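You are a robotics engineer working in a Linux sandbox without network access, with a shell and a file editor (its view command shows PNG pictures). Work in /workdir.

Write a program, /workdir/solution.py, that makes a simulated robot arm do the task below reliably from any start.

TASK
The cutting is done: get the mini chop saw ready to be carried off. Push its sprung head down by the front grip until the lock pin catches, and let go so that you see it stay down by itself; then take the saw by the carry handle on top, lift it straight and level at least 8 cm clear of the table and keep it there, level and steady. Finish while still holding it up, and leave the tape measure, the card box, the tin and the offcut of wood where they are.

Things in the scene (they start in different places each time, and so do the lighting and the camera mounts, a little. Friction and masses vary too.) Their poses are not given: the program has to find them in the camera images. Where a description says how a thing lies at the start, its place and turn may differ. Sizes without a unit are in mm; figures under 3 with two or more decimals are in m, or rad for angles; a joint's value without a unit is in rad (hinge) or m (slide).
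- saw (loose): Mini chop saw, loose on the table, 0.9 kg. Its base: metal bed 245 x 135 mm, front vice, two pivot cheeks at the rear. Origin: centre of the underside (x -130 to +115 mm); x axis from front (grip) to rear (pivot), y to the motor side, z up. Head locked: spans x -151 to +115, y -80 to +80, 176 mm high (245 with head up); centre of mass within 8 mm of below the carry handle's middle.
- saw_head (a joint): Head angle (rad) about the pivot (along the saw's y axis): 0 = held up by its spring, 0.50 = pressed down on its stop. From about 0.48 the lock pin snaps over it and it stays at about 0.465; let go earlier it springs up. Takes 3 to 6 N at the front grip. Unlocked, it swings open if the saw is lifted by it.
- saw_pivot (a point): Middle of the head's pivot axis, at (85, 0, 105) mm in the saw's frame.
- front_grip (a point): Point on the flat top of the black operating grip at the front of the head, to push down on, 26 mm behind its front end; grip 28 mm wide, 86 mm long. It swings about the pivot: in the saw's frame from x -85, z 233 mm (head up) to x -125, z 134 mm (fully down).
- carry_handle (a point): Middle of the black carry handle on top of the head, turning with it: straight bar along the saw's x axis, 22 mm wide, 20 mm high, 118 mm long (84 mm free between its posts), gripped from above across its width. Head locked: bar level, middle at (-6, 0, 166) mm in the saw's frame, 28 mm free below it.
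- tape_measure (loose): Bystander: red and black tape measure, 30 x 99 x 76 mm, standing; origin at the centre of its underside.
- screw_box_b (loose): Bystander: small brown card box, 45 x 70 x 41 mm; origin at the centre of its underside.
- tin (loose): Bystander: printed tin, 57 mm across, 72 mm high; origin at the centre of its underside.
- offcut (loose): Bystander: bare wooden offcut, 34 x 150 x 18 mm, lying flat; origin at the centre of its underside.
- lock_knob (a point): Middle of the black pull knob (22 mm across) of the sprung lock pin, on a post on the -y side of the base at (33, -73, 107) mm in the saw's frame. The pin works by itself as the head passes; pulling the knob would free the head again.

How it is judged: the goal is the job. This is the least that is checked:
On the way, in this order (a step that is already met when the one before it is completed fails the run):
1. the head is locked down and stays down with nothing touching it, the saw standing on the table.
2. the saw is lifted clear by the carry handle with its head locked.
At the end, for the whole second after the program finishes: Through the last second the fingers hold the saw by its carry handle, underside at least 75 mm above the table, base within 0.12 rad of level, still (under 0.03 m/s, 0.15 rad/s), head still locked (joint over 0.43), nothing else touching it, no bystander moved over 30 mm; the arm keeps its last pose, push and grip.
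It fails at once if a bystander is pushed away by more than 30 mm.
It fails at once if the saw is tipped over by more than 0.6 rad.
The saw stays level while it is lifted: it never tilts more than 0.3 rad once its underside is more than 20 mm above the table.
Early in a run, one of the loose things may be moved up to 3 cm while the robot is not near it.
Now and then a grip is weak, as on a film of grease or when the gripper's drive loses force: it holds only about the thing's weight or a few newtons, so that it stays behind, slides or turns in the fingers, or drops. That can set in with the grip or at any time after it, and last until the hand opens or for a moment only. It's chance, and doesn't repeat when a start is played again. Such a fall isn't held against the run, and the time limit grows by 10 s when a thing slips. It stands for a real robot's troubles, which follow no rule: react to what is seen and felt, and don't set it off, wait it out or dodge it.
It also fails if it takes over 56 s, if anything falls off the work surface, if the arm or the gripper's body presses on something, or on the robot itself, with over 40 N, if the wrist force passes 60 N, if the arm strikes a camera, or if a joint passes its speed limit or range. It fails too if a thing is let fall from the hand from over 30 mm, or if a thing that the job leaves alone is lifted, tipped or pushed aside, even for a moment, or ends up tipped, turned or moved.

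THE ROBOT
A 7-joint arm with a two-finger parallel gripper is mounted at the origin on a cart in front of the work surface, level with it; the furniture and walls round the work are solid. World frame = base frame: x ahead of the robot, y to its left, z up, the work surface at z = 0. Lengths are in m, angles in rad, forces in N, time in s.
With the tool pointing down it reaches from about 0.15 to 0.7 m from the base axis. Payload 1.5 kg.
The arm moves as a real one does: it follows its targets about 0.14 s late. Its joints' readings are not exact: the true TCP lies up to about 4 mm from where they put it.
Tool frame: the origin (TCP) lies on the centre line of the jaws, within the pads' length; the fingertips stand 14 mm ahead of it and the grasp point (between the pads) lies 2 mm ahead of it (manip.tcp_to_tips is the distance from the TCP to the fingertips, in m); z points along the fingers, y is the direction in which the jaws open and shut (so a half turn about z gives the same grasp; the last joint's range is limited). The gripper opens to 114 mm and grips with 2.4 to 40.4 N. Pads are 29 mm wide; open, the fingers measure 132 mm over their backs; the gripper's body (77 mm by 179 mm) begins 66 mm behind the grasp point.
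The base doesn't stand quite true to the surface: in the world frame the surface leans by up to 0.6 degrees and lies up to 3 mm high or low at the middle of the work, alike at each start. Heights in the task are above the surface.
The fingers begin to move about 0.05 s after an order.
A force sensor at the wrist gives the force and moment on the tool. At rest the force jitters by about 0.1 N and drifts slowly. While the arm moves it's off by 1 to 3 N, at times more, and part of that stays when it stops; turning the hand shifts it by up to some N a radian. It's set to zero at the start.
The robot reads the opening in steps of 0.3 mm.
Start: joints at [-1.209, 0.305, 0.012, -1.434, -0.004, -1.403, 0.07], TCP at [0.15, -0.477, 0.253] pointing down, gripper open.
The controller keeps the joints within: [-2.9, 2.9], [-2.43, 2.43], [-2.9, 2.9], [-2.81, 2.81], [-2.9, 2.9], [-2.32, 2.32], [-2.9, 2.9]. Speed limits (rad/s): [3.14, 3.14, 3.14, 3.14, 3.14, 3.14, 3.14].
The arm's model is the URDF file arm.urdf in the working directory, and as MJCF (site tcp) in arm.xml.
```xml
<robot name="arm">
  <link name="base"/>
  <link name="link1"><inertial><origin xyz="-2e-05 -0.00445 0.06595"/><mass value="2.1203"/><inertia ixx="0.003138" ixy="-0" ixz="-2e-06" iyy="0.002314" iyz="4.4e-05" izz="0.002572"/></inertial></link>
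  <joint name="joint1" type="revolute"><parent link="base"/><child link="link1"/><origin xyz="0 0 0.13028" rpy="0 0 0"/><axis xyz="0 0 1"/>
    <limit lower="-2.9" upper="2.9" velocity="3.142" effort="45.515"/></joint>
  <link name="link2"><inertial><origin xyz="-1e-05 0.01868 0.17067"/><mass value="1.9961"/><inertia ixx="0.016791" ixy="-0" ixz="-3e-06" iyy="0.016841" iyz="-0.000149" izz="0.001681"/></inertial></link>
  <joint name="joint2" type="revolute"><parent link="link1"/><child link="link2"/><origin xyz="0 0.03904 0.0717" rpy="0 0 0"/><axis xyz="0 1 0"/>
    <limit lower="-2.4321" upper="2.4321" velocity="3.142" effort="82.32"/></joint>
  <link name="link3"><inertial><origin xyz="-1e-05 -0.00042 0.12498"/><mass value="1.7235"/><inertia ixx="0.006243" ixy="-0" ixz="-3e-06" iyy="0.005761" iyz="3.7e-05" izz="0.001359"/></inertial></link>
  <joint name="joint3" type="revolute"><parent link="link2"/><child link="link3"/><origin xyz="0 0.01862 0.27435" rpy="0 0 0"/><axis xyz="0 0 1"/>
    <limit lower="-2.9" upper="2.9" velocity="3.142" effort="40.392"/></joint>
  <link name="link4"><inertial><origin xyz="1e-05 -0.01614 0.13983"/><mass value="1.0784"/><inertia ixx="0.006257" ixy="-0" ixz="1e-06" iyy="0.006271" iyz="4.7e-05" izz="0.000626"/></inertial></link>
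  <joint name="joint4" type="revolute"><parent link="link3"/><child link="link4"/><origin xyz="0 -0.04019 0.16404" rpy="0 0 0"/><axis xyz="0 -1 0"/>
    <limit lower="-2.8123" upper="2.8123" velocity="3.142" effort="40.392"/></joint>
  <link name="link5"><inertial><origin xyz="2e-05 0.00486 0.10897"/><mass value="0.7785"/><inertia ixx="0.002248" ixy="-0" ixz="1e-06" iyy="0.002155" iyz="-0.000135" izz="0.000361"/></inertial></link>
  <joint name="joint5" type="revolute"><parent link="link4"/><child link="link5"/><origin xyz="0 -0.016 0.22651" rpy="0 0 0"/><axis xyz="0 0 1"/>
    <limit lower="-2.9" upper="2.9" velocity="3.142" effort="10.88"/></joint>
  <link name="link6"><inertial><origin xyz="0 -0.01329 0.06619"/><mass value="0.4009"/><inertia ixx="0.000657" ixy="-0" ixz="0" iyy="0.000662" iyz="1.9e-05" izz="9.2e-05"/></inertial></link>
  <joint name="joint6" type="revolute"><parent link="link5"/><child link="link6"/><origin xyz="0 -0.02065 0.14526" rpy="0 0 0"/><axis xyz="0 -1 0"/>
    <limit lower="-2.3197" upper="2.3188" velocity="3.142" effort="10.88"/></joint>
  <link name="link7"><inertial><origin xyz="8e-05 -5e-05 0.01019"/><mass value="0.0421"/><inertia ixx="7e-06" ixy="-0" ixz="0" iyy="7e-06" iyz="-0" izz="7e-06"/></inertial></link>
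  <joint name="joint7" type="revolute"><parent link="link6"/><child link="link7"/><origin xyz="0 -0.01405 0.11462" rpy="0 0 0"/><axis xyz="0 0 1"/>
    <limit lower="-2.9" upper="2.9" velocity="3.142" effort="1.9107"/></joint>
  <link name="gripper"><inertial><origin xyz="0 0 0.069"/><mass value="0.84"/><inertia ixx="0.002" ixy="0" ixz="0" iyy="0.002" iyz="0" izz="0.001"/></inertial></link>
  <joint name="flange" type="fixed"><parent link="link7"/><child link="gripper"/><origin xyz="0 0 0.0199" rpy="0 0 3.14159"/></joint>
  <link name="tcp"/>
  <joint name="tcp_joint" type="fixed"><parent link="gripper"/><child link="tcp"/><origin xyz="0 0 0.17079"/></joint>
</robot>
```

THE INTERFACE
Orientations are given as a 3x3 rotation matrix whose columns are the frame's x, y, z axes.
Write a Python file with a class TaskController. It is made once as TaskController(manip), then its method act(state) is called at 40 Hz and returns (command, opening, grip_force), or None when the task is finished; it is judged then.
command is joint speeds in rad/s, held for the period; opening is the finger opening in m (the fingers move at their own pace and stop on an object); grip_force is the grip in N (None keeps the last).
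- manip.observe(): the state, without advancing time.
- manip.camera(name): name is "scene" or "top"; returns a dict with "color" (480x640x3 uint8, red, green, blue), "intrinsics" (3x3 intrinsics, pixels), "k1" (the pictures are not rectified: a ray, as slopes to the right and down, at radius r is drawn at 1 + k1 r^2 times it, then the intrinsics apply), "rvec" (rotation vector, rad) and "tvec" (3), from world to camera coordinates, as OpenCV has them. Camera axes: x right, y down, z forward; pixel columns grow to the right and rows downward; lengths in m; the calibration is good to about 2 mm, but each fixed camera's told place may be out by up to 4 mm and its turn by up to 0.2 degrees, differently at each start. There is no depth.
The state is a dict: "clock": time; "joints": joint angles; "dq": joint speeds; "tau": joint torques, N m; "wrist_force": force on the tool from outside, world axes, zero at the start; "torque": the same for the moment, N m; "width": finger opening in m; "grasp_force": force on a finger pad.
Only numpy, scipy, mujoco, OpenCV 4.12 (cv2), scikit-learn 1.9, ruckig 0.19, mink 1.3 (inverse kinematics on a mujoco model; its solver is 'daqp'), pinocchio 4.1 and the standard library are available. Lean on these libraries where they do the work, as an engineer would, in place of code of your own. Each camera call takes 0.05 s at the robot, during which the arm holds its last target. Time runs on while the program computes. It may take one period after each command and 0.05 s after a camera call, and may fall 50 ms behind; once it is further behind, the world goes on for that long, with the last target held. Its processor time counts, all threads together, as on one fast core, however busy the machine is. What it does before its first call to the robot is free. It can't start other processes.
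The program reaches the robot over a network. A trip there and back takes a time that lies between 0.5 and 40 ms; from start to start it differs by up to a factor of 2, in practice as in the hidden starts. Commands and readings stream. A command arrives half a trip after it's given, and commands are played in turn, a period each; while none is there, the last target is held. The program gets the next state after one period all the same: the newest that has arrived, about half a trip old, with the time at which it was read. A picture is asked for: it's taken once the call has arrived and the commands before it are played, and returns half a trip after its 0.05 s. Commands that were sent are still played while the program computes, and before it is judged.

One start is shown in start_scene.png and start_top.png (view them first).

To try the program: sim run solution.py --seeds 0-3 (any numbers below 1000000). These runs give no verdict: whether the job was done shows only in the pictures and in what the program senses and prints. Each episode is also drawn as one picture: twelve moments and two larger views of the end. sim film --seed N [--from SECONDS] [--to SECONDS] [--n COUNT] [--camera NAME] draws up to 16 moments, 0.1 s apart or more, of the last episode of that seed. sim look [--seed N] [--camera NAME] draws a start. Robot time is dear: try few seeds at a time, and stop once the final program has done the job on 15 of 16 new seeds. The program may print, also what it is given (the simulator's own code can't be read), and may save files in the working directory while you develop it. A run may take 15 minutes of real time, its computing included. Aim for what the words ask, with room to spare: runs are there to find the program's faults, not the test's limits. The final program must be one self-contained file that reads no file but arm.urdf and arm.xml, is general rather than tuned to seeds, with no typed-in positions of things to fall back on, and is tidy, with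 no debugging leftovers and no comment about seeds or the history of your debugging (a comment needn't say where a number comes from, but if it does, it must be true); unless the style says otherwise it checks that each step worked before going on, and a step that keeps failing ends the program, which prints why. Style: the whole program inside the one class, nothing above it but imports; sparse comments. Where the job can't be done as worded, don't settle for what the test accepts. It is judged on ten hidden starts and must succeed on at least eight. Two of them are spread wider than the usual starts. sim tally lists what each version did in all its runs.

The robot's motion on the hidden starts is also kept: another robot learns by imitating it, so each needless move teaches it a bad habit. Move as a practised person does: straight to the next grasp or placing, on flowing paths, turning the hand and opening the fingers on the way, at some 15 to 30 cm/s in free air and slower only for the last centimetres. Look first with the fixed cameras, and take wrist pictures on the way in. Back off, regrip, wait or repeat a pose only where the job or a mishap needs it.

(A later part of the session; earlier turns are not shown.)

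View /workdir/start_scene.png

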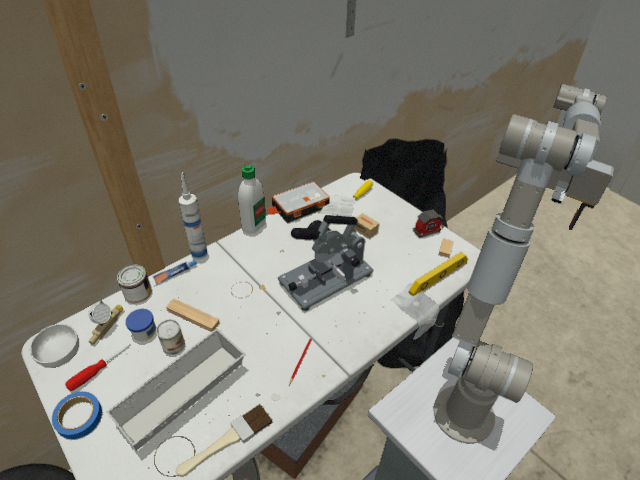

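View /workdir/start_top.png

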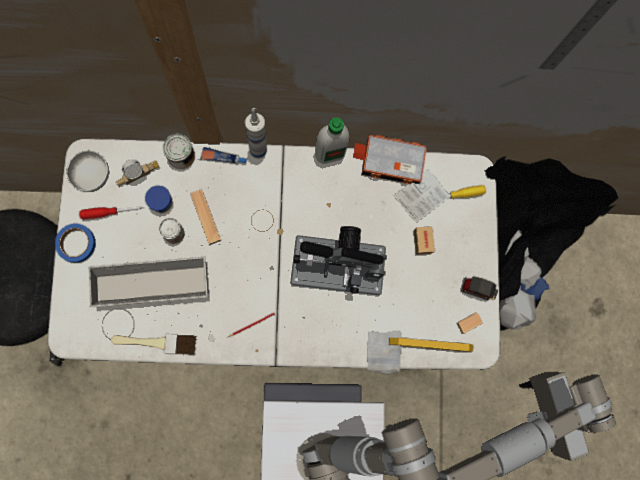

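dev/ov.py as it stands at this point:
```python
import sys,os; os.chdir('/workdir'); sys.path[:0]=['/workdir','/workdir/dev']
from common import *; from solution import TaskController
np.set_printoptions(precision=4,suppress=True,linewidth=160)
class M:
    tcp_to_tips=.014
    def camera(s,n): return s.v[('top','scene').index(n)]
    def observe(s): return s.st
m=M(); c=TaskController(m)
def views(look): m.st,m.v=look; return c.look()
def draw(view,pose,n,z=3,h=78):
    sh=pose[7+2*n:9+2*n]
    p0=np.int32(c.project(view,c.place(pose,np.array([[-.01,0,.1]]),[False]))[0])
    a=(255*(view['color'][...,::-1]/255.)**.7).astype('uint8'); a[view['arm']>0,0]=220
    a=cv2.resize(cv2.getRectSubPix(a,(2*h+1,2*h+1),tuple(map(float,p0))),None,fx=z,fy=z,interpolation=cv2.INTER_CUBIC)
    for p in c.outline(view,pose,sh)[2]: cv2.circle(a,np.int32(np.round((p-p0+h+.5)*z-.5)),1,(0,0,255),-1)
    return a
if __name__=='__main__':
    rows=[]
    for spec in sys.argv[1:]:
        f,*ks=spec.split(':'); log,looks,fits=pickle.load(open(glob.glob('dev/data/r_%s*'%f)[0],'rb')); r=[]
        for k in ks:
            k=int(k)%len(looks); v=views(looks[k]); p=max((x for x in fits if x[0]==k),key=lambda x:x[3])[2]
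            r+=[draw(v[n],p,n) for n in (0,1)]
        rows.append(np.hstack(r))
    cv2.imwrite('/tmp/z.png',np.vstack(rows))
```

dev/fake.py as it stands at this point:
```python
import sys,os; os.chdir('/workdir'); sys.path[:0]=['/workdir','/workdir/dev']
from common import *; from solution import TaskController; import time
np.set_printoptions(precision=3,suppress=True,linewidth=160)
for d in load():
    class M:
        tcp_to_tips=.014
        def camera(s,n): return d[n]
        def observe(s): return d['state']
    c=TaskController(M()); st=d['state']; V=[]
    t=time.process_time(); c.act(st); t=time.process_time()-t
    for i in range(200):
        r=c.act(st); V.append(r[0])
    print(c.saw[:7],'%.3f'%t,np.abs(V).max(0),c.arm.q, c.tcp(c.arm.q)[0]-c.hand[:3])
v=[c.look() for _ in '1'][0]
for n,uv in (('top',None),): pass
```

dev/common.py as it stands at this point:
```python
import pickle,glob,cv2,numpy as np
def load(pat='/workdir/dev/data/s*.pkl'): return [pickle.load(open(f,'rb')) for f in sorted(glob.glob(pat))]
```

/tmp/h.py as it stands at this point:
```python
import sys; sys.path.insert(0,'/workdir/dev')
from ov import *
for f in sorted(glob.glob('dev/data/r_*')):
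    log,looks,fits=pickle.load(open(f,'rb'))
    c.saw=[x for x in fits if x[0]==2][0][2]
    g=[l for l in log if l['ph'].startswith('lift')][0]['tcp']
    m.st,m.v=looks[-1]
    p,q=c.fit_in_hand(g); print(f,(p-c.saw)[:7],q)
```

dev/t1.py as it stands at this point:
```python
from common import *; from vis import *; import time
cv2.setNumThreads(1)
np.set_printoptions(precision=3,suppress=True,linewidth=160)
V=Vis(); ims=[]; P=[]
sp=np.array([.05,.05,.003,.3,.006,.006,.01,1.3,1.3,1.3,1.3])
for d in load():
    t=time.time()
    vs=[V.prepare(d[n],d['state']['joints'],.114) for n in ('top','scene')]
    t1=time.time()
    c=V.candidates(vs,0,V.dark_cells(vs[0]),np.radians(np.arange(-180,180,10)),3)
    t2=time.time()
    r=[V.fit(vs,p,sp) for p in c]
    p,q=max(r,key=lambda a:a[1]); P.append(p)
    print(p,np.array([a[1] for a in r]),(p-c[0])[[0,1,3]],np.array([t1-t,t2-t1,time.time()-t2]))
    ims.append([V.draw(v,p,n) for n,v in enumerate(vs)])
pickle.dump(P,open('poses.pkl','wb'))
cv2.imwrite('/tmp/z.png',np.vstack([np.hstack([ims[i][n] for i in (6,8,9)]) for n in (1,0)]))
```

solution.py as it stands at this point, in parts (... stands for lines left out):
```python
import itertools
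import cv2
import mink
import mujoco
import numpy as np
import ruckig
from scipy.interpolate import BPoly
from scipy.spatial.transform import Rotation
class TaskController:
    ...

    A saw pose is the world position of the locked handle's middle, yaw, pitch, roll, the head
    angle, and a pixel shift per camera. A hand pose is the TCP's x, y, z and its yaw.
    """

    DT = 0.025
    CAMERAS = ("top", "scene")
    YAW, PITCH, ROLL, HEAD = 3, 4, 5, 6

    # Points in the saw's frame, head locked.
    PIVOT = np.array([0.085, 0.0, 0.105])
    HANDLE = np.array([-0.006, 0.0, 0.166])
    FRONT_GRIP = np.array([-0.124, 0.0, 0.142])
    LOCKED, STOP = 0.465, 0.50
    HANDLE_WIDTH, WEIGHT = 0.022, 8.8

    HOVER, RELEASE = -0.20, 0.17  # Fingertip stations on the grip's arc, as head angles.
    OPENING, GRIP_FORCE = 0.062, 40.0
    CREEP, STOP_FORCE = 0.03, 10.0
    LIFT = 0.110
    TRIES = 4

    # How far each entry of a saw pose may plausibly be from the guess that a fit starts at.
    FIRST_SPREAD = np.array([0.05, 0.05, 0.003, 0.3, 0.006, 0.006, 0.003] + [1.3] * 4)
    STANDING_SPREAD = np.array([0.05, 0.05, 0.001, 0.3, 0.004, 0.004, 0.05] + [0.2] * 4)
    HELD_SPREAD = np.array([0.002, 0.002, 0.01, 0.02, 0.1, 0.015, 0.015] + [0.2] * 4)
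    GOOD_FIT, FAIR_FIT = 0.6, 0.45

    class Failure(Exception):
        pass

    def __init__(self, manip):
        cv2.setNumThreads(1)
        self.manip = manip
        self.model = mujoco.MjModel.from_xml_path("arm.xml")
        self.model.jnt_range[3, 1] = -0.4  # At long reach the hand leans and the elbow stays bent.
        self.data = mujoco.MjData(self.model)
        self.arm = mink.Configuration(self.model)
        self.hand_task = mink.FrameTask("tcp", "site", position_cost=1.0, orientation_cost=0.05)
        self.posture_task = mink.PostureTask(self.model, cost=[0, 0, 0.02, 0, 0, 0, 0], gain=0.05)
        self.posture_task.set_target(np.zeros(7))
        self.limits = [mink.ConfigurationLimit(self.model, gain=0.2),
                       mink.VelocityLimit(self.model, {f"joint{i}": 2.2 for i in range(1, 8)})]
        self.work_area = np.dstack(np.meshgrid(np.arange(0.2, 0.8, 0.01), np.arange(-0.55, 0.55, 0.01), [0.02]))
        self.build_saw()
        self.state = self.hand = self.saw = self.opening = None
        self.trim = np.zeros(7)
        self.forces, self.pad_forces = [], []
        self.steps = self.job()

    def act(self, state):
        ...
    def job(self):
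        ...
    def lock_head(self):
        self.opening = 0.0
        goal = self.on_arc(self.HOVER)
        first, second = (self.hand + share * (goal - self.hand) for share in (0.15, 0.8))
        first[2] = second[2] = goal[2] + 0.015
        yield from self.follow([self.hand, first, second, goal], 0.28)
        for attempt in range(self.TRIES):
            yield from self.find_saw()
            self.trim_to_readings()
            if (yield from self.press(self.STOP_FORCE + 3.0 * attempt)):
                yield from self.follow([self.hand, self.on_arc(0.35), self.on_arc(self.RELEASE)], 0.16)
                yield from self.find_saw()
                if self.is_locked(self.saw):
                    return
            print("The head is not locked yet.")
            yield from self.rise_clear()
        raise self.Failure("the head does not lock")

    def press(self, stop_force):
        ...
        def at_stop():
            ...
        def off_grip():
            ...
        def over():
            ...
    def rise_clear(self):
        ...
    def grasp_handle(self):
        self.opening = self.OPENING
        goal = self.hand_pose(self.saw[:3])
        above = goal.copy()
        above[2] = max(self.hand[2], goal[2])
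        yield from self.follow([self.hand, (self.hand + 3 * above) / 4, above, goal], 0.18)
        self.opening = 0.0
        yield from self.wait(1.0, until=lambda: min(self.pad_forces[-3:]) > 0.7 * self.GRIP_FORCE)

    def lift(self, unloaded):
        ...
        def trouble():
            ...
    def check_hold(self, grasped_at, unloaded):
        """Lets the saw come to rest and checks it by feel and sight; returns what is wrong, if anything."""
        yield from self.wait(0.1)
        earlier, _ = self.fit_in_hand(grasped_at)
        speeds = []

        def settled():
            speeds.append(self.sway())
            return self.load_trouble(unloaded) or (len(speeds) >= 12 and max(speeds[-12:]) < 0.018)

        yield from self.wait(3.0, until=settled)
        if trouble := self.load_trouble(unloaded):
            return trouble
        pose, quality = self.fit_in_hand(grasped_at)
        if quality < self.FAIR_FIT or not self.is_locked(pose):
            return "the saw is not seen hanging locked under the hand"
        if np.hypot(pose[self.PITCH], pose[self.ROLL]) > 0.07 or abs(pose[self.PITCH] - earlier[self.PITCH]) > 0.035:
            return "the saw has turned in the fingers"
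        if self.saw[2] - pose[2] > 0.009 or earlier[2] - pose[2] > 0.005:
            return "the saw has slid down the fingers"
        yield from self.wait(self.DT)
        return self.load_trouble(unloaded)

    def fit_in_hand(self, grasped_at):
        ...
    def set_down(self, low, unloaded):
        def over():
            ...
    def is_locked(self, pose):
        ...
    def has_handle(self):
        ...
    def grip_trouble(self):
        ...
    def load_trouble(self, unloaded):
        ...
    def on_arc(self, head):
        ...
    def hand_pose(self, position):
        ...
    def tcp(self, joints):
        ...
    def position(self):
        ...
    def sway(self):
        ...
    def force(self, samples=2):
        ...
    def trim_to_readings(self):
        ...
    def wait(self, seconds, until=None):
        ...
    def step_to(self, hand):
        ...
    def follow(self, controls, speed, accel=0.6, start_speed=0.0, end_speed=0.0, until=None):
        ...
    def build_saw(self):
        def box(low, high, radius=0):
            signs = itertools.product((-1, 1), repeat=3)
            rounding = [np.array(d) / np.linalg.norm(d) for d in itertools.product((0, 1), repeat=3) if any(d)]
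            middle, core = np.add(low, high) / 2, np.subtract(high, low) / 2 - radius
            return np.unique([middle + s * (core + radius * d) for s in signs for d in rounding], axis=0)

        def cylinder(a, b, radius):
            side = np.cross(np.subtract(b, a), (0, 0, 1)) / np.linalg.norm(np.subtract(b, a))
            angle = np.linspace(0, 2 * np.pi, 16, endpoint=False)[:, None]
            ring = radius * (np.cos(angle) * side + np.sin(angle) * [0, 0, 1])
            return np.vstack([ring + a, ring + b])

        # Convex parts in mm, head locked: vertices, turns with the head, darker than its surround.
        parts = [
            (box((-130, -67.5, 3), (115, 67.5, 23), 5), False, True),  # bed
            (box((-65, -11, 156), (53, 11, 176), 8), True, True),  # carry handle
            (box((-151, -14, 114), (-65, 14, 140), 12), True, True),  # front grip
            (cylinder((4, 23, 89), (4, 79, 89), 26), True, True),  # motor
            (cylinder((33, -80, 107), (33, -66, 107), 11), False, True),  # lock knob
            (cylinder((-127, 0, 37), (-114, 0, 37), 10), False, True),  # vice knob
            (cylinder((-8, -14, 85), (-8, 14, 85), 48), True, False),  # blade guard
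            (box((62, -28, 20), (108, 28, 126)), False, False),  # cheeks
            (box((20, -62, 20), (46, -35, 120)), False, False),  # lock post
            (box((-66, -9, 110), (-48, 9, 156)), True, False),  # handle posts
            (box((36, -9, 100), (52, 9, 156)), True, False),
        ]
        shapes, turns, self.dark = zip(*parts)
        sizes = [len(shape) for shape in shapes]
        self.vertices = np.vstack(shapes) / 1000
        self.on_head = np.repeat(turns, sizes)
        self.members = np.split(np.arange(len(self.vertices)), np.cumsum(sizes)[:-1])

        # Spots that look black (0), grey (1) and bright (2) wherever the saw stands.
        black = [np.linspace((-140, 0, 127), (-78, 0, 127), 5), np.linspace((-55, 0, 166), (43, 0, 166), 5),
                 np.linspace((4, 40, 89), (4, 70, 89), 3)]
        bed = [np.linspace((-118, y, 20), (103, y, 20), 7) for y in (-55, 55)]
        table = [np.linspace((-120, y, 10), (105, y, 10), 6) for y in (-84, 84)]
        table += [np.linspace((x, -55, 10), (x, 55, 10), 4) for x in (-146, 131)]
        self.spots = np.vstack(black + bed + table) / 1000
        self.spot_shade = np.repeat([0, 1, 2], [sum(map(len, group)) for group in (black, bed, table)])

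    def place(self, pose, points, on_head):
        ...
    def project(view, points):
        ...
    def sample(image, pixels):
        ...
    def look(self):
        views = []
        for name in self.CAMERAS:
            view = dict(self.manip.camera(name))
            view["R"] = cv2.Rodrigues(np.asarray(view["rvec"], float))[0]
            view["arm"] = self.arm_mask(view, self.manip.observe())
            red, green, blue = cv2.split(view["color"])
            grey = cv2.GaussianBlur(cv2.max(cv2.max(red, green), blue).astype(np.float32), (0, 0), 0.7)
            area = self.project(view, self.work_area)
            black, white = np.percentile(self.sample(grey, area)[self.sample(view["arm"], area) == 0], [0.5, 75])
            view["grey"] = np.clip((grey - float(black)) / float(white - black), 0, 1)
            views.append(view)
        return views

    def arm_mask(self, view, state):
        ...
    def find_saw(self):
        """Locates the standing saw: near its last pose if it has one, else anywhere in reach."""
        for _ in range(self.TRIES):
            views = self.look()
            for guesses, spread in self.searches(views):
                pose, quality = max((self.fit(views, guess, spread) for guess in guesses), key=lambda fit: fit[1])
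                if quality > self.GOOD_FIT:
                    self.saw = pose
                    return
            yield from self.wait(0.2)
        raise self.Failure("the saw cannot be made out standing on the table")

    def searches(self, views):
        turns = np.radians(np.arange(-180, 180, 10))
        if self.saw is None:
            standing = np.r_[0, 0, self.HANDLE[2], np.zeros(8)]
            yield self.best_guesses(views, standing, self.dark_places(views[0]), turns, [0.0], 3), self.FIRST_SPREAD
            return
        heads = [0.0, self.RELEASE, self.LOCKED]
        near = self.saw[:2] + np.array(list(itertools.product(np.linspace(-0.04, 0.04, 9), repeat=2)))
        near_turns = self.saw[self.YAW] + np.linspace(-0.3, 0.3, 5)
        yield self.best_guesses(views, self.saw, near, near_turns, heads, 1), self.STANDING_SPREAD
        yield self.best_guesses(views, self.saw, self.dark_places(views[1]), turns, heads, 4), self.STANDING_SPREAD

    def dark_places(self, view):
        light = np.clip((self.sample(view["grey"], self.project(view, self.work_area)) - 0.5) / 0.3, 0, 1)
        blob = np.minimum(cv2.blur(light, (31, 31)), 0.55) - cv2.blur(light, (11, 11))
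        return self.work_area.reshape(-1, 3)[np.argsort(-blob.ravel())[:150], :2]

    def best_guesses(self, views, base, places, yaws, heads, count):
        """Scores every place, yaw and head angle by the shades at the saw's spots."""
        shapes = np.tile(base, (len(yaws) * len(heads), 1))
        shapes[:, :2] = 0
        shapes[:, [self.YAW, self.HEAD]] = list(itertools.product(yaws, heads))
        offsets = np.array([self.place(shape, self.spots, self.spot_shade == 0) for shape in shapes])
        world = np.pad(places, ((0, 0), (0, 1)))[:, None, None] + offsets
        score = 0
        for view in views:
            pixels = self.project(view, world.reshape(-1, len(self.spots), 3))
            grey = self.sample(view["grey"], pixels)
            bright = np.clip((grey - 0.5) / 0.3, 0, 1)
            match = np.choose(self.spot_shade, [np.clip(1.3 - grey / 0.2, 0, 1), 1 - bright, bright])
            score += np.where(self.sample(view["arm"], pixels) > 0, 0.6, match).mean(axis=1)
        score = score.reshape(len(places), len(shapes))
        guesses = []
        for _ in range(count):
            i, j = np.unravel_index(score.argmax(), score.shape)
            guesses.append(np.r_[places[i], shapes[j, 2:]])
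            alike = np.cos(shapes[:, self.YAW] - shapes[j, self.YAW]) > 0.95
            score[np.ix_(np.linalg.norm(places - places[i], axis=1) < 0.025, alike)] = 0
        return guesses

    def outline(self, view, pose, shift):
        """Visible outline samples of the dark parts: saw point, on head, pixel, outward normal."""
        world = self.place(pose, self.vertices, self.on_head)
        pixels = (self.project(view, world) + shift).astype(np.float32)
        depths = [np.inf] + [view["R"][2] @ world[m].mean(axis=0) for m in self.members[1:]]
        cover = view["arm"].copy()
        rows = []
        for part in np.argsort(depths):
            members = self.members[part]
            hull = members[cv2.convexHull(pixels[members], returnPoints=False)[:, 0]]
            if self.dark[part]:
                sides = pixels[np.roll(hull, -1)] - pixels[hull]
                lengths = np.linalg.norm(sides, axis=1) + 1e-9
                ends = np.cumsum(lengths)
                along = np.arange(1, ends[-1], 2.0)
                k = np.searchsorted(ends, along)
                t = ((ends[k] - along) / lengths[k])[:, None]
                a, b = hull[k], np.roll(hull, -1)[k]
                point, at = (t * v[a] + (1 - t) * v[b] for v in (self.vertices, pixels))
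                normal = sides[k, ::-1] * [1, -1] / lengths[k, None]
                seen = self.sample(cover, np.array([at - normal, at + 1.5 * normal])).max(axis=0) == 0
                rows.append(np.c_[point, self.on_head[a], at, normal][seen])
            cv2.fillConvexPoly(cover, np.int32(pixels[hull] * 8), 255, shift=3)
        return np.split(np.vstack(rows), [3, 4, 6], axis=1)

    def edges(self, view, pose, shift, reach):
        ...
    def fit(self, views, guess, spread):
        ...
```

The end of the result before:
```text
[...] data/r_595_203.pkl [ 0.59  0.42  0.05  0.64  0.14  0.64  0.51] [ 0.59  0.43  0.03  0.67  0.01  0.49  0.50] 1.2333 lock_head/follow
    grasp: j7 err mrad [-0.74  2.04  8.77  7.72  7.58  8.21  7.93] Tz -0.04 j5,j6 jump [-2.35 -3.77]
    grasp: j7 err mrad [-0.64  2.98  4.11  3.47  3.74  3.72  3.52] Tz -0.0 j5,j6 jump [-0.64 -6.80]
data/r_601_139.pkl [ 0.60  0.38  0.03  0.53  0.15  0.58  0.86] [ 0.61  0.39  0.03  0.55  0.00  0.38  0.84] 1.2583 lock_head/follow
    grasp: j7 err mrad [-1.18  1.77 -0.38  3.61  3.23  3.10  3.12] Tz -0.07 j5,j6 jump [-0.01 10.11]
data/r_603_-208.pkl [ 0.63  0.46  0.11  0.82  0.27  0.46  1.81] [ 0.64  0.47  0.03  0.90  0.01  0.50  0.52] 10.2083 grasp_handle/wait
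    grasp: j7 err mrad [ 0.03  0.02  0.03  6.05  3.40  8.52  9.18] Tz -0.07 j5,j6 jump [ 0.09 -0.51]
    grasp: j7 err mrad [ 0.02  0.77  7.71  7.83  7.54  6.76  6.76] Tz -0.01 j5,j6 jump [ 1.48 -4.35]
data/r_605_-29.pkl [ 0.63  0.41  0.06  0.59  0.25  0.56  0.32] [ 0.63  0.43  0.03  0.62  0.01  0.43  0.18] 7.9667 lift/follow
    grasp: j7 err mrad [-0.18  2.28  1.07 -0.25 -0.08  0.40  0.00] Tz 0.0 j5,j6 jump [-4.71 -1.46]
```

```bash
cd /workdir; python - <<'E'
s=open('solution.py').read()
s=s.replace('''        self.opening = 0.0
        yield from self.wait(1.0, until=lambda: min(self.pad_forces[-3:]) > 0.7 * self.GRIP_FORCE)
''','''        # The pads meet the bar slowly: a snap would flick the light last joint.
        self.opening = self.HANDLE_WIDTH + 0.010
        yield from self.wait(0.6, until=lambda: self.state["width"] < self.opening + 0.010)
        while self.opening > self.HANDLE_WIDTH - 0.005:
            self.opening -= 0.035 * self.DT
            yield self.step_to(self.hand)
        self.opening = 0.0
        yield from self.wait(0.5, until=lambda: min(self.pad_forces[-3:]) > 0.7 * self.GRIP_FORCE)
''').replace("second, goal], 0.28)","second, goal], 0.20)").replace("HOVER, RELEASE = -0.20","HOVER, RELEASE = -0.18")
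s=s.replace('''        for _ in range(self.TRIES):
            views = self.look()''','''        for good_enough in (0.7, 0.63, 0.56):
            views = self.look()''').replace("quality > self.GOOD_FIT","quality > good_enough").replace("    GOOD_FIT, FAIR_FIT = 0.6, 0.45\n","").replace("self.FAIR_FIT","0.45")
open('solution.py','w').write(s)
E
cat > dev/stress.py <<'E'
import sys; sys.path.insert(0,'/workdir/dev')
from ov import *
rng=np.random.default_rng(0)
def aug(v,k):
    v=dict(v); a=v['color'].astype('float32')/255
    if k:
        a=a**rng.uniform(.65,1.5)*rng.uniform(.45,1.35)*rng.uniform(.88,1.12,3)+rng.uniform(0,.12)
        a*=np.linspace(*rng.uniform(.75,1.2,2),640)[None,:,None]
        a=cv2.GaussianBlur(a,(0,0),rng.uniform(.2,.9))+rng.normal(0,rng.uniform(0,.025),a.shape)
    v['color']=np.uint8(np.clip(a,0,1)*255); return v
Q=[]; f0=c.fit
def fit(*a):
    r=f0(*a); Q.append(r[1]); return r
c.fit=fit; c.hand=np.array([.5,0,.3,0])
def run(prev):
    c.saw=prev; Q.clear()
    try: n=len(list(c.find_saw()))
    except c.Failure: return None,0,99
    return c.saw,max(Q),n
def rep(name,R):
    R=np.array(R); print(name,len(R),'max err mm/yaw/head',R[:,:3].max(0),'q min',R[:,3].min(),'retries',(R[:,4]>0).sum())
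def err(r,ref):
    p,q,n=r
    if p is None: return [999,9,9,0,99]
    return [np.linalg.norm(p[:3]-ref[:3])*1e3,abs((p[3]-ref[3]+np.pi)%(2*np.pi)-np.pi),abs(p[6]-ref[6]),q,n]
R=[]
for d in load():
    m.st=d['state']
    for k in range(9):
        m.v=[aug(d[n],k) for n in ('top','scene')]; r=run(None)
        if k==0: ref=r[0]
        R.append(err(r,ref))
rep('first',R)
for name,amp,ya in (('near',.03,.2),('far',.09,.8)):
  R=[]
  for f in sorted(glob.glob('dev/data/r_*')):
    log,looks,fits=pickle.load(open(f,'rb'))
    for i in range(1,len(looks)):
        ref=max((x for x in fits if x[0]==i),key=lambda x:x[3])[2]
        if ref[2]>.2: continue
        for k in range(4):
            m.st=looks[i][0]; m.v=[aug(v,k) for v in looks[i][1]]
            p=ref.copy(); p[:2]+=rng.uniform(-amp,amp,2); p[3]+=rng.uniform(-ya,ya)
            R.append(err(run(p),ref))
            if R[-1][0]>5: print(f,i,k,np.array(R[-1]))
  rep(name,R)
E
python dev/stress.py
```

```text
Traceback (most recent call last):
  File "/workdir/dev/stress.py", line 30, in <module>
    m.v=[aug(d[n],k) for n in ('top','scene')]; r=run(None)
                                                  ~~~^^^^^^
  File "/workdir/dev/stress.py", line 17, in run
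    try: n=len(list(c.find_saw()))
               ~~~~^^^^^^^^^^^^^^
  File "/workdir/solution.py", line 402, in find_saw
    yield from self.wait(0.2)
  File "/workdir/solution.py", line 270, in wait
    yield self.step_to(self.hand)
          ~~~~~~~~~~~~^^^^^^^^^^^
  File "/workdir/solution.py", line 278, in step_to
    speeds = mink.solve_ik(self.arm, [self.hand_task, self.posture_task], self.DT, "daqp",
mink.exceptions.NoSolutionFound: QP solver daqp failed to find a solution.
```

```bash
cd /workdir; sed -i "s/^c.fit=fit; /c.arm.update(load()[0]['state']['joints']); c.fit=fit; /" dev/stress.py; python dev/stress.py; wc -l solution.py
```

```text
first 108 max err mm/yaw/head [999.   9.   9.] q min 0.0 retries 1
dev/data/r_595_203.pkl 1 0 [17.8404  0.0006  0.0061  0.8391  0.    ]
dev/data/r_595_203.pkl 1 1 [17.8188  0.0019  0.0154  0.8056  0.    ]
dev/data/r_595_203.pkl 1 2 [17.7989  0.0016  0.0087  0.8356  0.    ]
dev/data/r_595_203.pkl 1 3 [17.8557  0.0007  0.0125  0.8154  0.    ]
dev/data/r_603_-208.pkl 1 0 [26.0357  0.0002  0.001   0.8555  0.    ]
dev/data/r_603_-208.pkl 1 1 [26.7149  0.0045  0.0046  0.7458  0.    ]
dev/data/r_603_-208.pkl 1 2 [26.6357  0.0031  0.0044  0.8518  0.    ]
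dev/data/r_603_-208.pkl 1 3 [25.8134  0.0017  0.002   0.8226  0.    ]
near 52 max err mm/yaw/head [26.7149  0.0064  0.0154] q min 0.745837399662484 retries 0
dev/data/r_595_203.pkl 1 0 [17.8408  0.0009  0.0057  0.8383  0.    ]
dev/data/r_595_203.pkl 1 1 [19.0289  0.0087  0.0514  0.8637  0.    ]
dev/data/r_595_203.pkl 1 2 [17.8821  0.0002  0.0097  0.8214  0.    ]
dev/data/r_595_203.pkl 1 3 [17.886   0.0004  0.0117  0.821   0.    ]
dev/data/r_603_-208.pkl 1 0 [26.0498  0.0001  0.0004  0.8545  0.    ]
dev/data/r_603_-208.pkl 1 1 [25.958   0.0006  0.0004  0.8434  0.    ]
dev/data/r_603_-208.pkl 1 2 [27.9813  0.0081  0.0095  0.8     0.    ]
dev/data/r_603_-208.pkl 1 3 [999   9   9   0  99]
dev/data/r_603_-208.pkl 2 3 [999   9   9   0  99]
dev/data/r_603_-208.pkl 3 0 [999   9   9   0  99]
dev/data/r_603_-208.pkl 3 1 [999   9   9   0  99]
dev/data/r_603_-208.pkl 3 3 [999   9   9   0  99]
dev/data/r_603_-208.pkl 4 1 [999   9   9   0  99]
far 52 max err mm/yaw/head [999.   9.   9.] q min 0.0 retries 6
501 solution.py
```

```bash
cd /workdir; cat > /tmp/d.py <<'E'
import sys; sys.path.insert(0,'/workdir/dev')
src=open('/workdir/dev/stress.py').read()
exec(src[:src.index("R=[]\nfor d")])
ims=[]
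for d in load():
    m.st=d['state']
    for k in range(9):
        m.v=[aug(d[n],k) for n in ('top','scene')]; r=run(None)
        if k==0: ref=r[0]
        if r[1]<.74:
            v=c.look(); print('first',ref[:4],np.array(Q),[np.linalg.norm(c.dark_places(w)-ref[:2],axis=1).min() for w in v],f0(v,ref,c.FIRST_SPREAD)[1])
            if r[0] is None: ims.append(np.hstack([w['grey'] for w in v]))
log,looks,fits=pickle.load(open('dev/data/r_603_-208.pkl','rb'))
for i in (2,3,4):
    ref=max((x for x in fits if x[0]==i),key=lambda x:x[3])[2]; v=views(looks[i])
    print([np.linalg.norm(c.dark_places(w)-ref[:2],axis=1).min() for w in v])
ims.append(np.hstack([w['grey'] for w in v]))
cv2.imwrite('/tmp/z.png',np.vstack(ims)*255)
E
python /tmp/d.py
```

View /tmp/z.png

```text
first [ 0.4967  0.0796  0.169  -0.4322] [0.2817 0.2434 0.0692 0.2817 0.2434 0.0692 0.2817 0.2434 0.0692] [np.float64(0.010925314463149462), np.float64(0.09220345929480375)] 0.8548480801552831
first [ 0.582   0.0419  0.1667 -2.558 ] [0.7386 0.3995 0.0684] [np.float64(0.0027418972768388753), np.float64(0.0027418972768388753)] 0.7452315753702748
[np.float64(0.048991963306142944), np.float64(0.006673856680945202)]
[np.float64(0.004610136306641418), np.float64(0.03148406344456937)]
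[np.float64(0.06493713411186028), np.float64(0.019078714004115867)]
[ WARN:0@20.017] global loadsave.cpp:1063 imwrite_ Unsupported depth image for selected encoder is fallbacked to CV_8U.
```

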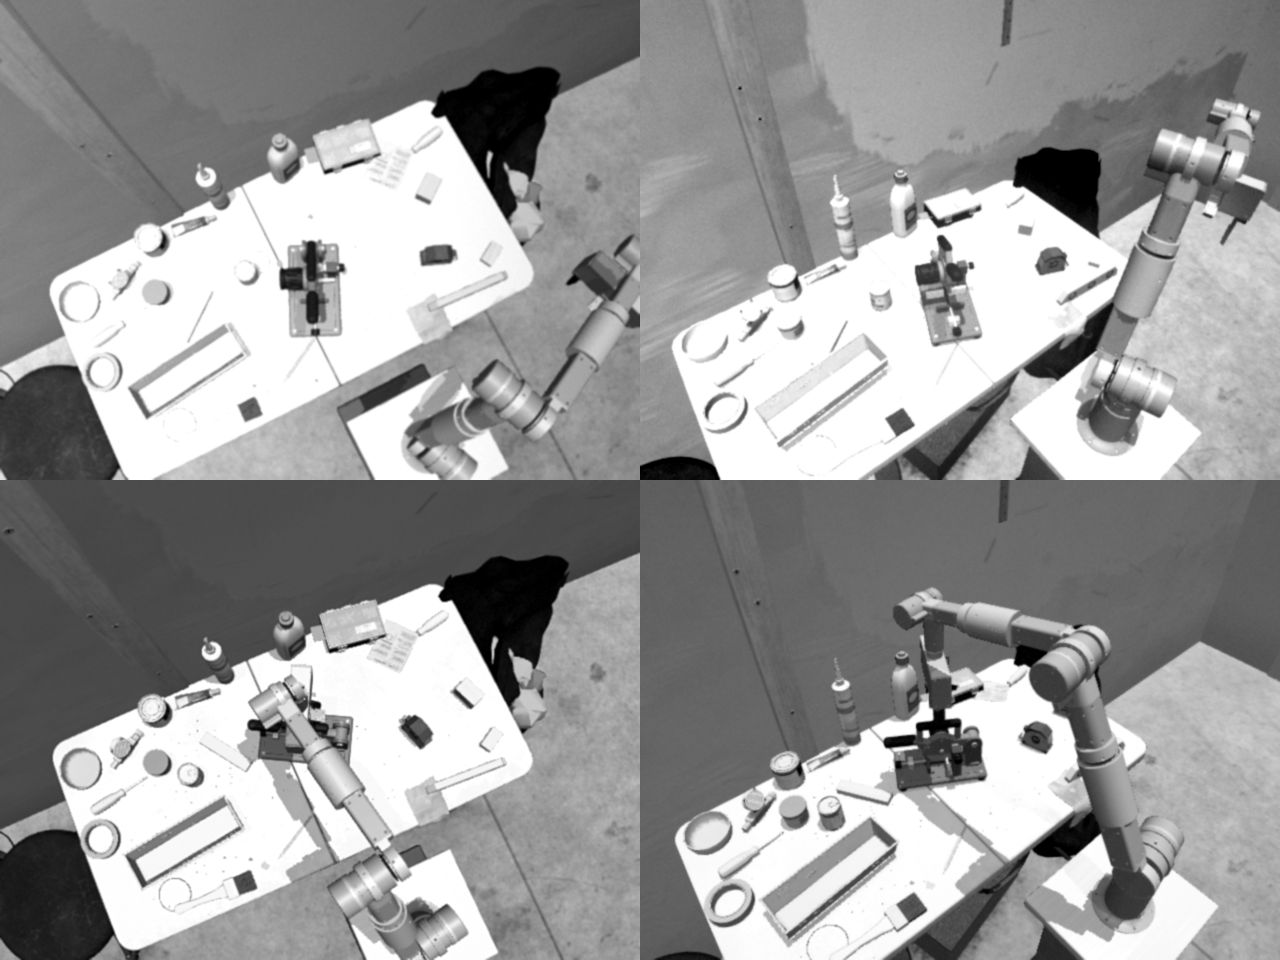

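```bash
cd /workdir; python - <<'E'
s=open('solution.py').read()
a=s.index("    def searches"); b=s.index("    def outline")
s=s[:a]+'''    def searches(self, views):
        """Yields guesses and their spread: from a quick search, then from a thorough one."""
        turns = np.radians(np.arange(-180, 180, 10))
        if self.saw is None:
            standing = np.r_[0, 0, self.HANDLE[2], np.zeros(8)]
            everywhere = self.grid(*self.WORK_AREA, 0.015).reshape(-1, 2)
            for places, count in ((self.dark_places(views[0]), 3), (everywhere, 8)):
                yield self.best_guesses(views, standing, places, turns, [0.0], count), self.FIRST_SPREAD
        else:
            heads = [0.0, self.RELEASE, self.LOCKED]
            near_turns = self.saw[self.YAW] + np.linspace(-0.3, 0.3, 5)
            for span, step, yaws, count in ((0.04, 0.01, near_turns, 1), (0.12, 0.015, turns, 6)):
                places = self.grid(self.saw[:2] - span, self.saw[:2] + span, step).reshape(-1, 2)
                yield self.best_guesses(views, self.saw, places, yaws, heads, count), self.STANDING_SPREAD

    @staticmethod
    def grid(low, high, step):
        return np.dstack(np.meshgrid(*(np.arange(a, b + step / 2, step) for a, b in zip(low, high))))

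    def dark_places(self, view):
        """Where the work area shows a dark patch of the saw's size in a bright surround."""
        grey = self.sample(view["grey"], self.project(view, self.bed_plane))
        blob = np.minimum(cv2.blur(grey, (31, 31)), 0.7) - np.maximum(cv2.blur(grey, (11, 11)), 0.2)
        return self.bed_plane.reshape(-1, 3)[np.argsort(-blob.ravel())[:200], :2]

    def best_guesses(self, views, base, places, yaws, heads, count):
        """Scores every place, yaw and head angle by the shades at the saw's spots."""
        shapes = np.tile(base, (len(yaws) * len(heads), 1))
        shapes[:, :2] = 0
        shapes[:, [self.YAW, self.HEAD]] = list(itertools.product(yaws, heads))
        shade = self.spot_shade
        group_means = np.eye(3)[shade] / np.bincount(shade)
        score = np.ones((len(places), len(shapes)))
        for j, shape in enumerate(shapes):
            world = np.pad(places, ((0, 0), (0, 1)))[:, None] + self.place(shape, self.spots, shade == 0)
            for view in views:
                pixels = self.project(view, world)
                grey = self.sample(view["grey"], pixels)
                match = np.choose(shade, [1.3 - grey / 0.25, (0.9 - grey) / 0.3, (grey - 0.45) / 0.35])
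                match = np.where(self.sample(view["arm"], pixels) > 0, 0.5, np.clip(match, 0, 1))
                score[:, j] *= (match @ group_means + 0.05).prod(axis=1)
        guesses = []
        for _ in range(count):
            i, j = np.unravel_index(score.argmax(), score.shape)
            guesses.append(np.r_[places[i], shapes[j, 2:]])
            alike = np.cos(shapes[:, self.YAW] - shapes[j, self.YAW]) > 0.95
            score[np.ix_(np.linalg.norm(places - places[i], axis=1) < 0.025, alike)] = 0
        return guesses

'''+s[b:]
s=s.replace("        self.work_area = np.dstack(np.meshgrid(np.arange(0.2, 0.8, 0.01), np.arange(-0.55, 0.55, 0.01), [0.02]))\n",
"        self.bed_plane = np.pad(self.grid(*self.WORK_AREA, 0.01), ((0, 0), (0, 0), (0, 1)), constant_values=0.02)\n").replace("self.work_area","self.bed_plane")
s=s.replace('''    YAW, PITCH''','''    WORK_AREA = (0.2, -0.55), (0.8, 0.55)
    YAW, PITCH''')
open('solution.py','w').write(s)
E
sed -i 's/if R\[-1\]\[0\]>5: print/if R[-1][0]>5 and not (i==1 and ("595_203" in f or "603_-208" in f) and R[-1][0]<30): print/; s/range(9)/range(20)/; s/        R.append(err(r,ref))/        R.append(err(r,ref))\n        if len(Q)>3: print("thorough",ref[:2],k,np.array(R[-1]))/' dev/stress.py; time python dev/stress.py; python dev/fake.py | cut -c1-70
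```

```text
thorough [0.6034 0.0542] 13 [0.6951 0.     0.0001 0.7835 0.    ]
thorough [0.4967 0.0796] 4 [1.4928 0.0013 0.0002 0.7256 0.    ]
thorough [0.4967 0.0796] 13 [999   9   9   0  99]
thorough [0.582  0.0419] 7 [999   9   9   0  99]
thorough [0.582  0.0419] 11 [999   9   9   0  99]
thorough [0.582  0.0419] 12 [999   9   9   0  99]
thorough [0.582  0.0419] 16 [999   9   9   0  99]
thorough [0.582  0.0419] 17 [999   9   9   0  99]
thorough [0.582  0.0419] 19 [999   9   9   0  99]
first 240 max err mm/yaw/head [999.   9.   9.] q min 0.0 retries 7
near 52 max err mm/yaw/head [27.0215  0.0069  0.0497] q min 0.7674766843020694 retries 0
far 52 max err mm/yaw/head [26.4447  0.022   0.1868] q min 0.7074491461523693 retries 0
[ 0.638  0.01   0.167 -0.839  0.003 -0.004 -0.002] 0.107 [5.353 1.046 
[ 0.565 -0.128  0.166  0.795  0.005  0.002 -0.014] 0.127 [3.914 0.506 
[ 0.605 -0.056  0.165 -0.298  0.003 -0.003 -0.008] 0.164 [4.776 0.568 
[ 0.579 -0.054  0.167  1.783  0.002  0.006 -0.019] 0.162 [4.402 0.922 
[ 0.601 -0.074  0.167  1.396  0.004  0.006 -0.009] 0.171 [4.273 1.005 
[ 0.596 -0.124  0.168  2.033  0.002  0.006 -0.018] 0.180 [4.01  1.38  
[ 0.603  0.054  0.167 -2.08  -0.    -0.004 -0.   ] 0.175 [5.649 1.317 
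[ 0.529  0.03   0.167 -2.301  0.001 -0.004 -0.009] 0.178 [5.527 0.56  
[ 0.513 -0.072  0.166  0.84   0.003  0.005 -0.005] 0.179 [4.243 0.2   
[ 0.496  0.08   0.169 -0.432  0.003 -0.003 -0.011] 0.189 [5.982 0.355 
[ 0.582  0.042  0.167 -2.558  0.    -0.004  0.002] 0.166 [5.485 1.209 
[ 0.578 -0.056  0.166  1.365  0.004  0.006 -0.005] 0.163 [4.372 0.714 

real	1m35.934s
user	1m36.221s
sys	0m0.220s
```

```bash
cd /workdir; cat > /tmp/d.py <<'E'
import sys; sys.path.insert(0,'/workdir/dev')
src=open('/workdir/dev/stress.py').read()
exec(src[:src.index("R=[]\nfor d")])
ims=[]
for j,d in enumerate(load()):
    m.st=d['state']
    for k in range(20):
        m.v=[aug(d[n],k) for n in ('top','scene')]
        if j not in (9,10): continue
        if k==0: ref=run(None)[0]
        if (j,k) in ((10,0),(9,13),(10,7),(10,11),(10,12),(10,16)):
            v=c.look(); print(j,k,f0(v,ref,c.FIRST_SPREAD)[1],[c.sample(w['grey'],c.project(w,c.place(ref,c.spots,c.spot_shade==0))[None])[0]@(np.eye(3)[c.spot_shade]/np.bincount(c.spot_shade)) for w in v])
            ims.append(np.vstack([w['grey'][100:400,180:500] for w in v]))
cv2.imwrite('/tmp/z.png',np.uint8(np.hstack(ims)*255))
E
python /tmp/d.py
```

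View /tmp/z.png

```text
9 13 0.8036425924234616 [array([0.1046, 0.5503, 0.9265]), array([0.2942, 0.7387, 0.876 ])]
10 0 0.7827919716252217 [array([0.2071, 0.5051, 0.8453]), array([0.1469, 0.439 , 0.8253])]
10 7 0.730403128740765 [array([0.2888, 0.5952, 0.872 ]), array([0.1105, 0.3691, 0.8034])]
10 11 0.684275603720196 [array([0.3636, 0.7523, 0.9093]), array([0.1908, 0.5458, 0.8673])]
10 12 0.7676775786080517 [array([0.2629, 0.5625, 0.8457]), array([0.1456, 0.4601, 0.8236])]
10 16 0.7396464386539219 [array([0.316 , 0.6998, 0.8837]), array([0.2286, 0.6265, 0.8894])]
```

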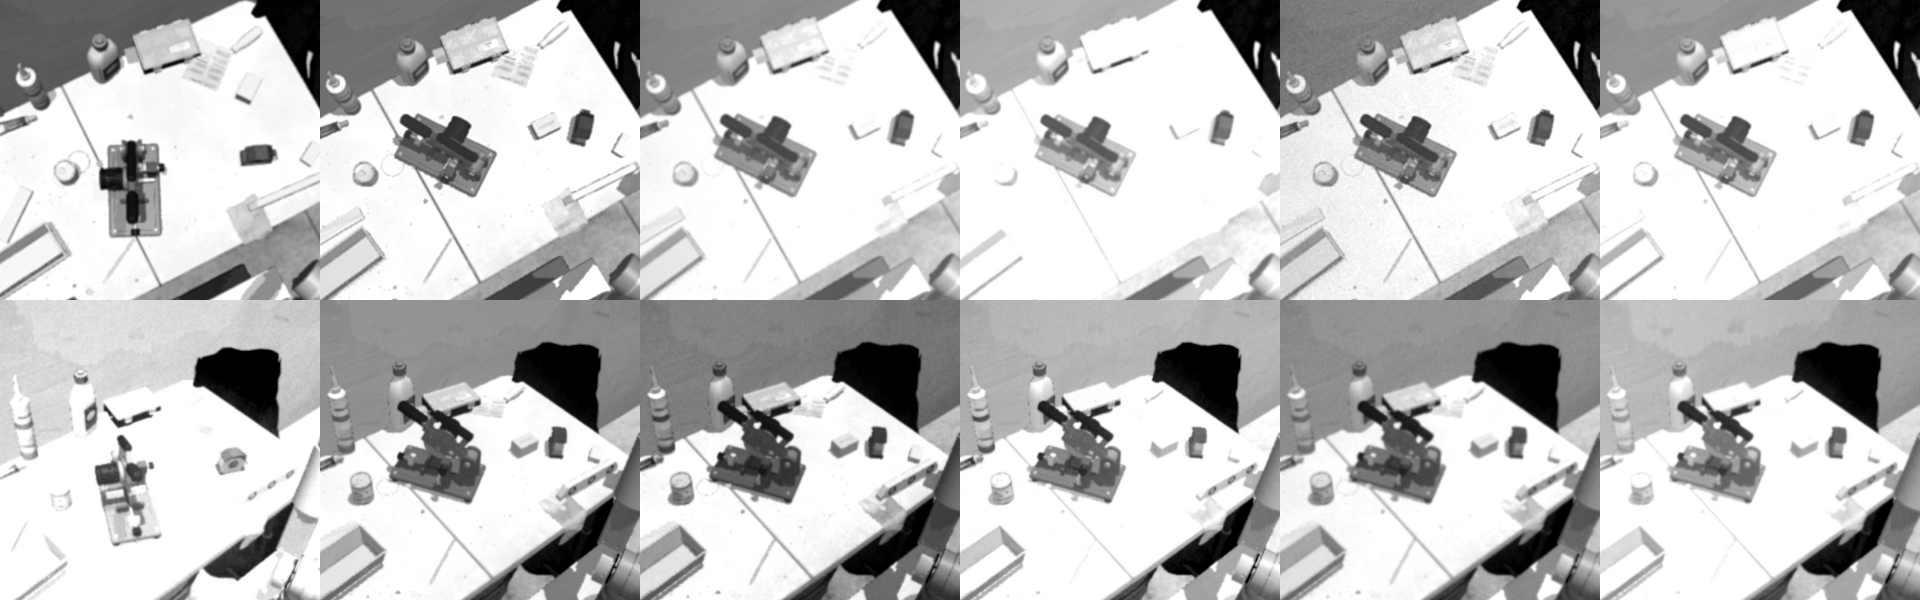

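```bash
cd /workdir; python - <<'E'
s=open('solution.py').read()
a=s.index("        shade = self.spot_shade\n"); b=s.index("        guesses = []\n")
s=s[:a]+'''        score = np.zeros((len(places), len(shapes)))
        for j, shape in enumerate(shapes):
            world = np.pad(places, ((0, 0), (0, 1)))[:, None] + self.place(shape, self.spots, self.spot_shade == 0)
            for view in views:
                pixels = self.project(view, world)
                seen = self.sample(view["arm"], pixels) == 0
                n = seen.sum(axis=1) + 1e-9
                grey, shade = (seen * (v - ((seen * v).sum(axis=1) / n)[:, None])
                               for v in (self.sample(view["grey"], pixels), self.spot_shade))
                energy = ((grey ** 2).sum(axis=1) + 0.02 * n) * ((shade ** 2).sum(axis=1) + 0.02 * n)
                score[:, j] += n * (grey * shade).sum(axis=1) / np.sqrt(energy)
'''+s[b:]
s=s.replace('"""Scores every place, yaw and head angle by the shades at the saw\'s spots."""','"""Scores every place, yaw and head angle by how the images correlate with the spots\' shades."""')
s=s.replace("blob = np.minimum(cv2.blur(grey, (31, 31)), 0.7) - np.maximum(cv2.blur(grey, (11, 11)), 0.2)","blob = cv2.blur(cv2.morphologyEx(grey, cv2.MORPH_BLACKHAT, np.ones((25, 25), np.uint8)), (13, 13))")
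s=s.replace("np.repeat([0, 1, 2], [sum","np.repeat([0.0, 0.4, 1.0], [sum").replace("# Spots that look black (0), grey (1) and bright (2) wherever the saw stands.","# Spots on the head's black parts, on the grey bed and on the bright table around it.")
s=s.replace("< 0.025, alike)] = 0","< 0.025, alike)] = -np.inf")
open('solution.py','w').write(s)
E
time python dev/stress.py; python dev/fake.py | cut -c1-58
```

```text
thorough [0.6035 0.0542] 13 [0.6237 0.0004 0.     0.7829 0.    ]
thorough [0.4967 0.0796] 4 [1.4748 0.0013 0.0003 0.7261 0.    ]
thorough [0.4967 0.0796] 19 [1.3217 0.0008 0.0001 0.8138 0.    ]
thorough [0.5821 0.0417] 7 [0.4595 0.0003 0.     0.736  0.    ]
thorough [0.5821 0.0417] 11 [1.2602 0.001  0.     0.6851 8.    ]
thorough [0.5821 0.0417] 12 [0.7685 0.0001 0.0002 0.7685 0.    ]
thorough [0.5821 0.0417] 16 [0.3813 0.0009 0.0002 0.7381 0.    ]
thorough [0.5821 0.0417] 17 [0.5832 0.0003 0.0004 0.7589 0.    ]
thorough [0.5821 0.0417] 19 [0.6976 0.0005 0.     0.7447 0.    ]
first 240 max err mm/yaw/head [2.7685 0.0026 0.0007] q min 0.6850567624343599 retries 1
near 52 max err mm/yaw/head [27.0215  0.0085  0.0497] q min 0.7683282248592895 retries 0
dev/data/r_595_203.pkl 3 1 [999   9   9   0  99]
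dev/data/r_605_-29.pkl 2 0 [999   9   9   0  99]
dev/data/r_605_-29.pkl 2 3 [999   9   9   0  99]
far 52 max err mm/yaw/head [999.   9.   9.] q min 0.0 retries 3
[ 0.638  0.01   0.167 -0.839  0.003 -0.004 -0.002] 0.174 [
[ 0.565 -0.128  0.167  0.795  0.005  0.002 -0.014] 0.172 [
[ 0.605 -0.056  0.165 -0.298  0.003 -0.003 -0.008] 0.166 [
[ 0.579 -0.054  0.167  1.783  0.002  0.006 -0.019] 0.153 [
[ 0.601 -0.074  0.167  1.396  0.004  0.006 -0.009] 0.148 [
[ 0.596 -0.124  0.168  2.033  0.002  0.006 -0.018] 0.147 [
[ 0.603  0.054  0.167 -2.08  -0.    -0.004  0.   ] 0.153 [
[ 0.529  0.03   0.167 -2.301  0.001 -0.004 -0.009] 0.147 [
[ 0.513 -0.072  0.166  0.84   0.002  0.005 -0.005] 0.139 [
[ 0.496  0.08   0.169 -0.432  0.003 -0.003 -0.01 ] 0.128 [
[ 0.582  0.042  0.167 -2.558  0.    -0.004  0.002] 0.154 [
[ 0.578 -0.056  0.166  1.365  0.004  0.006 -0.005] 0.132 [

real	1m26.903s
user	1m27.292s
sys	0m0.136s
```

```bash
cd /workdir; cat > /tmp/d.py <<'E'
import sys; sys.path.insert(0,'/workdir/dev')
src=open('/workdir/dev/stress.py').read()
exec(src[:src.index("R=[]\nfor d")])
for j,d in enumerate(load()):
    m.st=d['state']
    for k in range(20):
        m.v=[aug(d[n],k) for n in ('top','scene')]
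        if j not in (6,9,10): continue
        if k==0: ref=run(None)[0]
        if (j,k) in ((6,13),(9,4),(10,7),(10,12)):
            v=c.look(); c.saw=None; print(ref[:4],np.linalg.norm(c.dark_places(v[0])-ref[:2],axis=1).min())
            for g,_ in c.searches(v): print(np.array(g)[:4,[0,1,3]].ravel())
for f,i in (('595_203',3),('605_-29',2)):
    log,looks,fits=pickle.load(open('dev/data/r_%s.pkl'%f,'rb'))
    ref=max((x for x in fits if x[0]==i),key=lambda x:x[3])[2]; v=views(looks[i]); print(ref[:7])
    for t in range(3):
        c.saw=ref.copy(); c.saw[:2]+=rng.uniform(-.09,.09,2)
        g,sp=list(c.searches(v))[1]
        print(np.array([np.r_[x[[0,1,3,6]],f0(v,x,sp)[1]] for x in g]))
E
python /tmp/d.py
```

```text
[ 0.6035  0.0542  0.1672 -2.0799] 0.5461402133461255
[ 0.57   -0.51   -2.618   0.58   -0.5    -2.2689  0.6    -0.53   -2.0944]
[ 0.605   0.05   -2.0944  0.605   0.065   1.0472  0.605   0.08   -2.2689  0.62    0.05   -1.7453]
[ 0.4967  0.0796  0.169  -0.4322] 0.585538717003018
[ 0.58   -0.51   -2.4435  0.6    -0.53   -2.0944  0.58   -0.5    -2.7925]
[ 0.5     0.08   -0.3491  0.5     0.095  -0.6981  0.56   -0.445  -2.9671  0.47    0.095  -0.5236]
[ 0.5821  0.0417  0.1666 -2.5571] 0.5348564026727464
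[ 0.58   -0.51   -2.4435  0.6    -0.53   -2.0944  0.6    -0.53   -1.5708]
[ 0.575   0.05   -2.618   0.59    0.05    0.5236  0.605   0.05   -2.618   0.59    0.035  -2.2689]
[ 0.5821  0.0417  0.1666 -2.5571] 0.536030696693592
[ 0.58   -0.51   -2.4435  0.6    -0.53   -2.0944  0.55   -0.53   -1.0472]
[ 0.575   0.05   -2.618   0.575   0.05    0.5236  0.605   0.05   -2.618   0.59    0.035  -2.2689]
[ 0.6388 -0.1359  0.1679  2.0142  0.0002  0.0061  0.4619]
[[ 0.5619 -0.0997 -2.7925  0.465   0.3775]
 [ 0.5769 -0.0697  0.1745  0.      0.1554]
 [ 0.6219 -0.0697  0.6981  0.465   0.1847]
 [ 0.6069 -0.0697  0.3491  0.17    0.2024]
 [ 0.6069 -0.0847 -1.2217  0.      0.3206]
 [ 0.5619 -0.0697 -2.9671  0.17    0.2333]]
[[ 0.5551 -0.0359  2.7925  0.465   0.18  ]
 [ 0.5551 -0.0809 -2.9671  0.465   0.3535]
 [ 0.6001 -0.0209  2.2689  0.465   0.1239]
 [ 0.5701 -0.0659  0.1745  0.      0.1483]
 [ 0.6001 -0.0659  0.1745  0.17    0.1657]
 [ 0.5851 -0.0809 -2.9671  0.465   0.2254]]
[[ 0.5947 -0.0295  2.0944  0.465   0.1729]
 [ 0.6097 -0.0745  0.3491  0.17    0.2621]
 [ 0.6097 -0.0895 -1.2217  0.      0.3192]
 [ 0.6247 -0.0745  0.6981  0.465   0.2275]
 [ 0.5947 -0.0745 -2.7925  0.465   0.2483]
 [ 0.6397 -0.1195  2.0944  0.465   0.8757]]
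[ 0.6198 -0.045   0.165  -0.2971  0.0025 -0.0032  0.4713]
[[ 0.7766  0.1321 -2.0944  0.465   0.118 ]
 [ 0.8066  0.1321 -2.618   0.17    0.1068]
 [ 0.6116  0.1321 -3.1416  0.      0.0783]
 [ 0.6716  0.1321 -1.3963  0.17    0.1236]
 [ 0.8066  0.1021 -1.0472  0.      0.0857]
 [ 0.8066  0.1321  0.      0.      0.0746]]
[[ 0.674   0.1581 -1.2217  0.17    0.1251]
 [ 0.659   0.1581 -1.7453  0.      0.1062]
 [ 0.689   0.1581 -0.8727  0.      0.0767]
 [ 0.644   0.1581 -1.3963  0.      0.1209]
 [ 0.689   0.1581 -1.5708  0.465   0.0845]
 [ 0.494   0.0531 -2.7925  0.      0.1271]]
[[ 0.4933  0.013  -1.9199  0.      0.1573]
 [ 0.6283 -0.047  -0.1745  0.465   0.921 ]
 [ 0.4933  0.058   2.9671  0.17    0.189 ]
 [ 0.5983 -0.032  -0.3491  0.465   0.9199]
 [ 0.4933  0.058  -2.618   0.      0.1181]
 [ 0.5683 -0.032  -0.5236  0.17    0.6974]]
```

```bash
cd /workdir; python - <<'E'
s=open('solution.py').read()
s=s.replace("        score = np.zeros((len(places), len(shapes)))\n","        score, weight = np.zeros((2, len(places), len(shapes)))\n")
s=s.replace("np.sqrt(energy)\n        guesses","np.sqrt(energy)\n                weight[:, j] += n\n        score /= weight + 5\n        guesses")
s=s.replace('''        return self.bed_plane.reshape(-1, 3)[np.argsort(-blob.ravel())[:200], :2]
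''','''        cells = self.bed_plane[..., :2]
        peaks = blob == cv2.dilate(blob, np.ones((15, 15), np.uint8))
        centres = cells[peaks][np.argsort(-blob[peaks])[:3]]
        return cells[np.linalg.norm(cells[:, :, None] - centres, axis=-1).min(axis=-1) < 0.05]
''').replace('"""Where the work area shows a dark patch of the saw\'s size in a bright surround."""','"""The places around the three strongest dark patches of the saw\'s size."""')
open('solution.py','w').write(s)
E
time python dev/stress.py; python dev/fake.py | cut -c1-58
```

```text
thorough [0.582  0.0419] 11 [1.4337 0.0003 0.     0.6851 8.    ]
first 240 max err mm/yaw/head [2.7685 0.0057 0.0007] q min 0.6850567624343599 retries 1
near 52 max err mm/yaw/head [27.0215  0.009   0.0522] q min 0.7637737802505634 retries 0
far 52 max err mm/yaw/head [26.4447  0.022   0.0529] q min 0.7610255045031211 retries 0
[ 0.638  0.01   0.167 -0.839  0.003 -0.004 -0.002] 0.140 [
[ 0.565 -0.128  0.167  0.795  0.005  0.002 -0.014] 0.129 [
[ 0.605 -0.056  0.165 -0.298  0.003 -0.003 -0.008] 0.098 [
[ 0.579 -0.054  0.167  1.783  0.002  0.006 -0.019] 0.118 [
[ 0.601 -0.074  0.167  1.396  0.004  0.006 -0.009] 0.101 [
[ 0.596 -0.124  0.168  2.033  0.002  0.006 -0.018] 0.095 [
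[ 0.603  0.054  0.167 -2.08  -0.    -0.004 -0.   ] 0.111 [
[ 0.529  0.03   0.167 -2.301  0.001 -0.004 -0.009] 0.109 [
[ 0.513 -0.072  0.166  0.84   0.002  0.005 -0.005] 0.103 [
[ 0.496  0.08   0.169 -0.432  0.003 -0.003 -0.01 ] 0.107 [
[ 0.582  0.042  0.167 -2.558  0.    -0.004  0.002] 0.111 [
[ 0.578 -0.056  0.166  1.365  0.004  0.006 -0.005] 0.127 [

real	1m1.238s
user	1m1.627s
sys	0m0.144s
```

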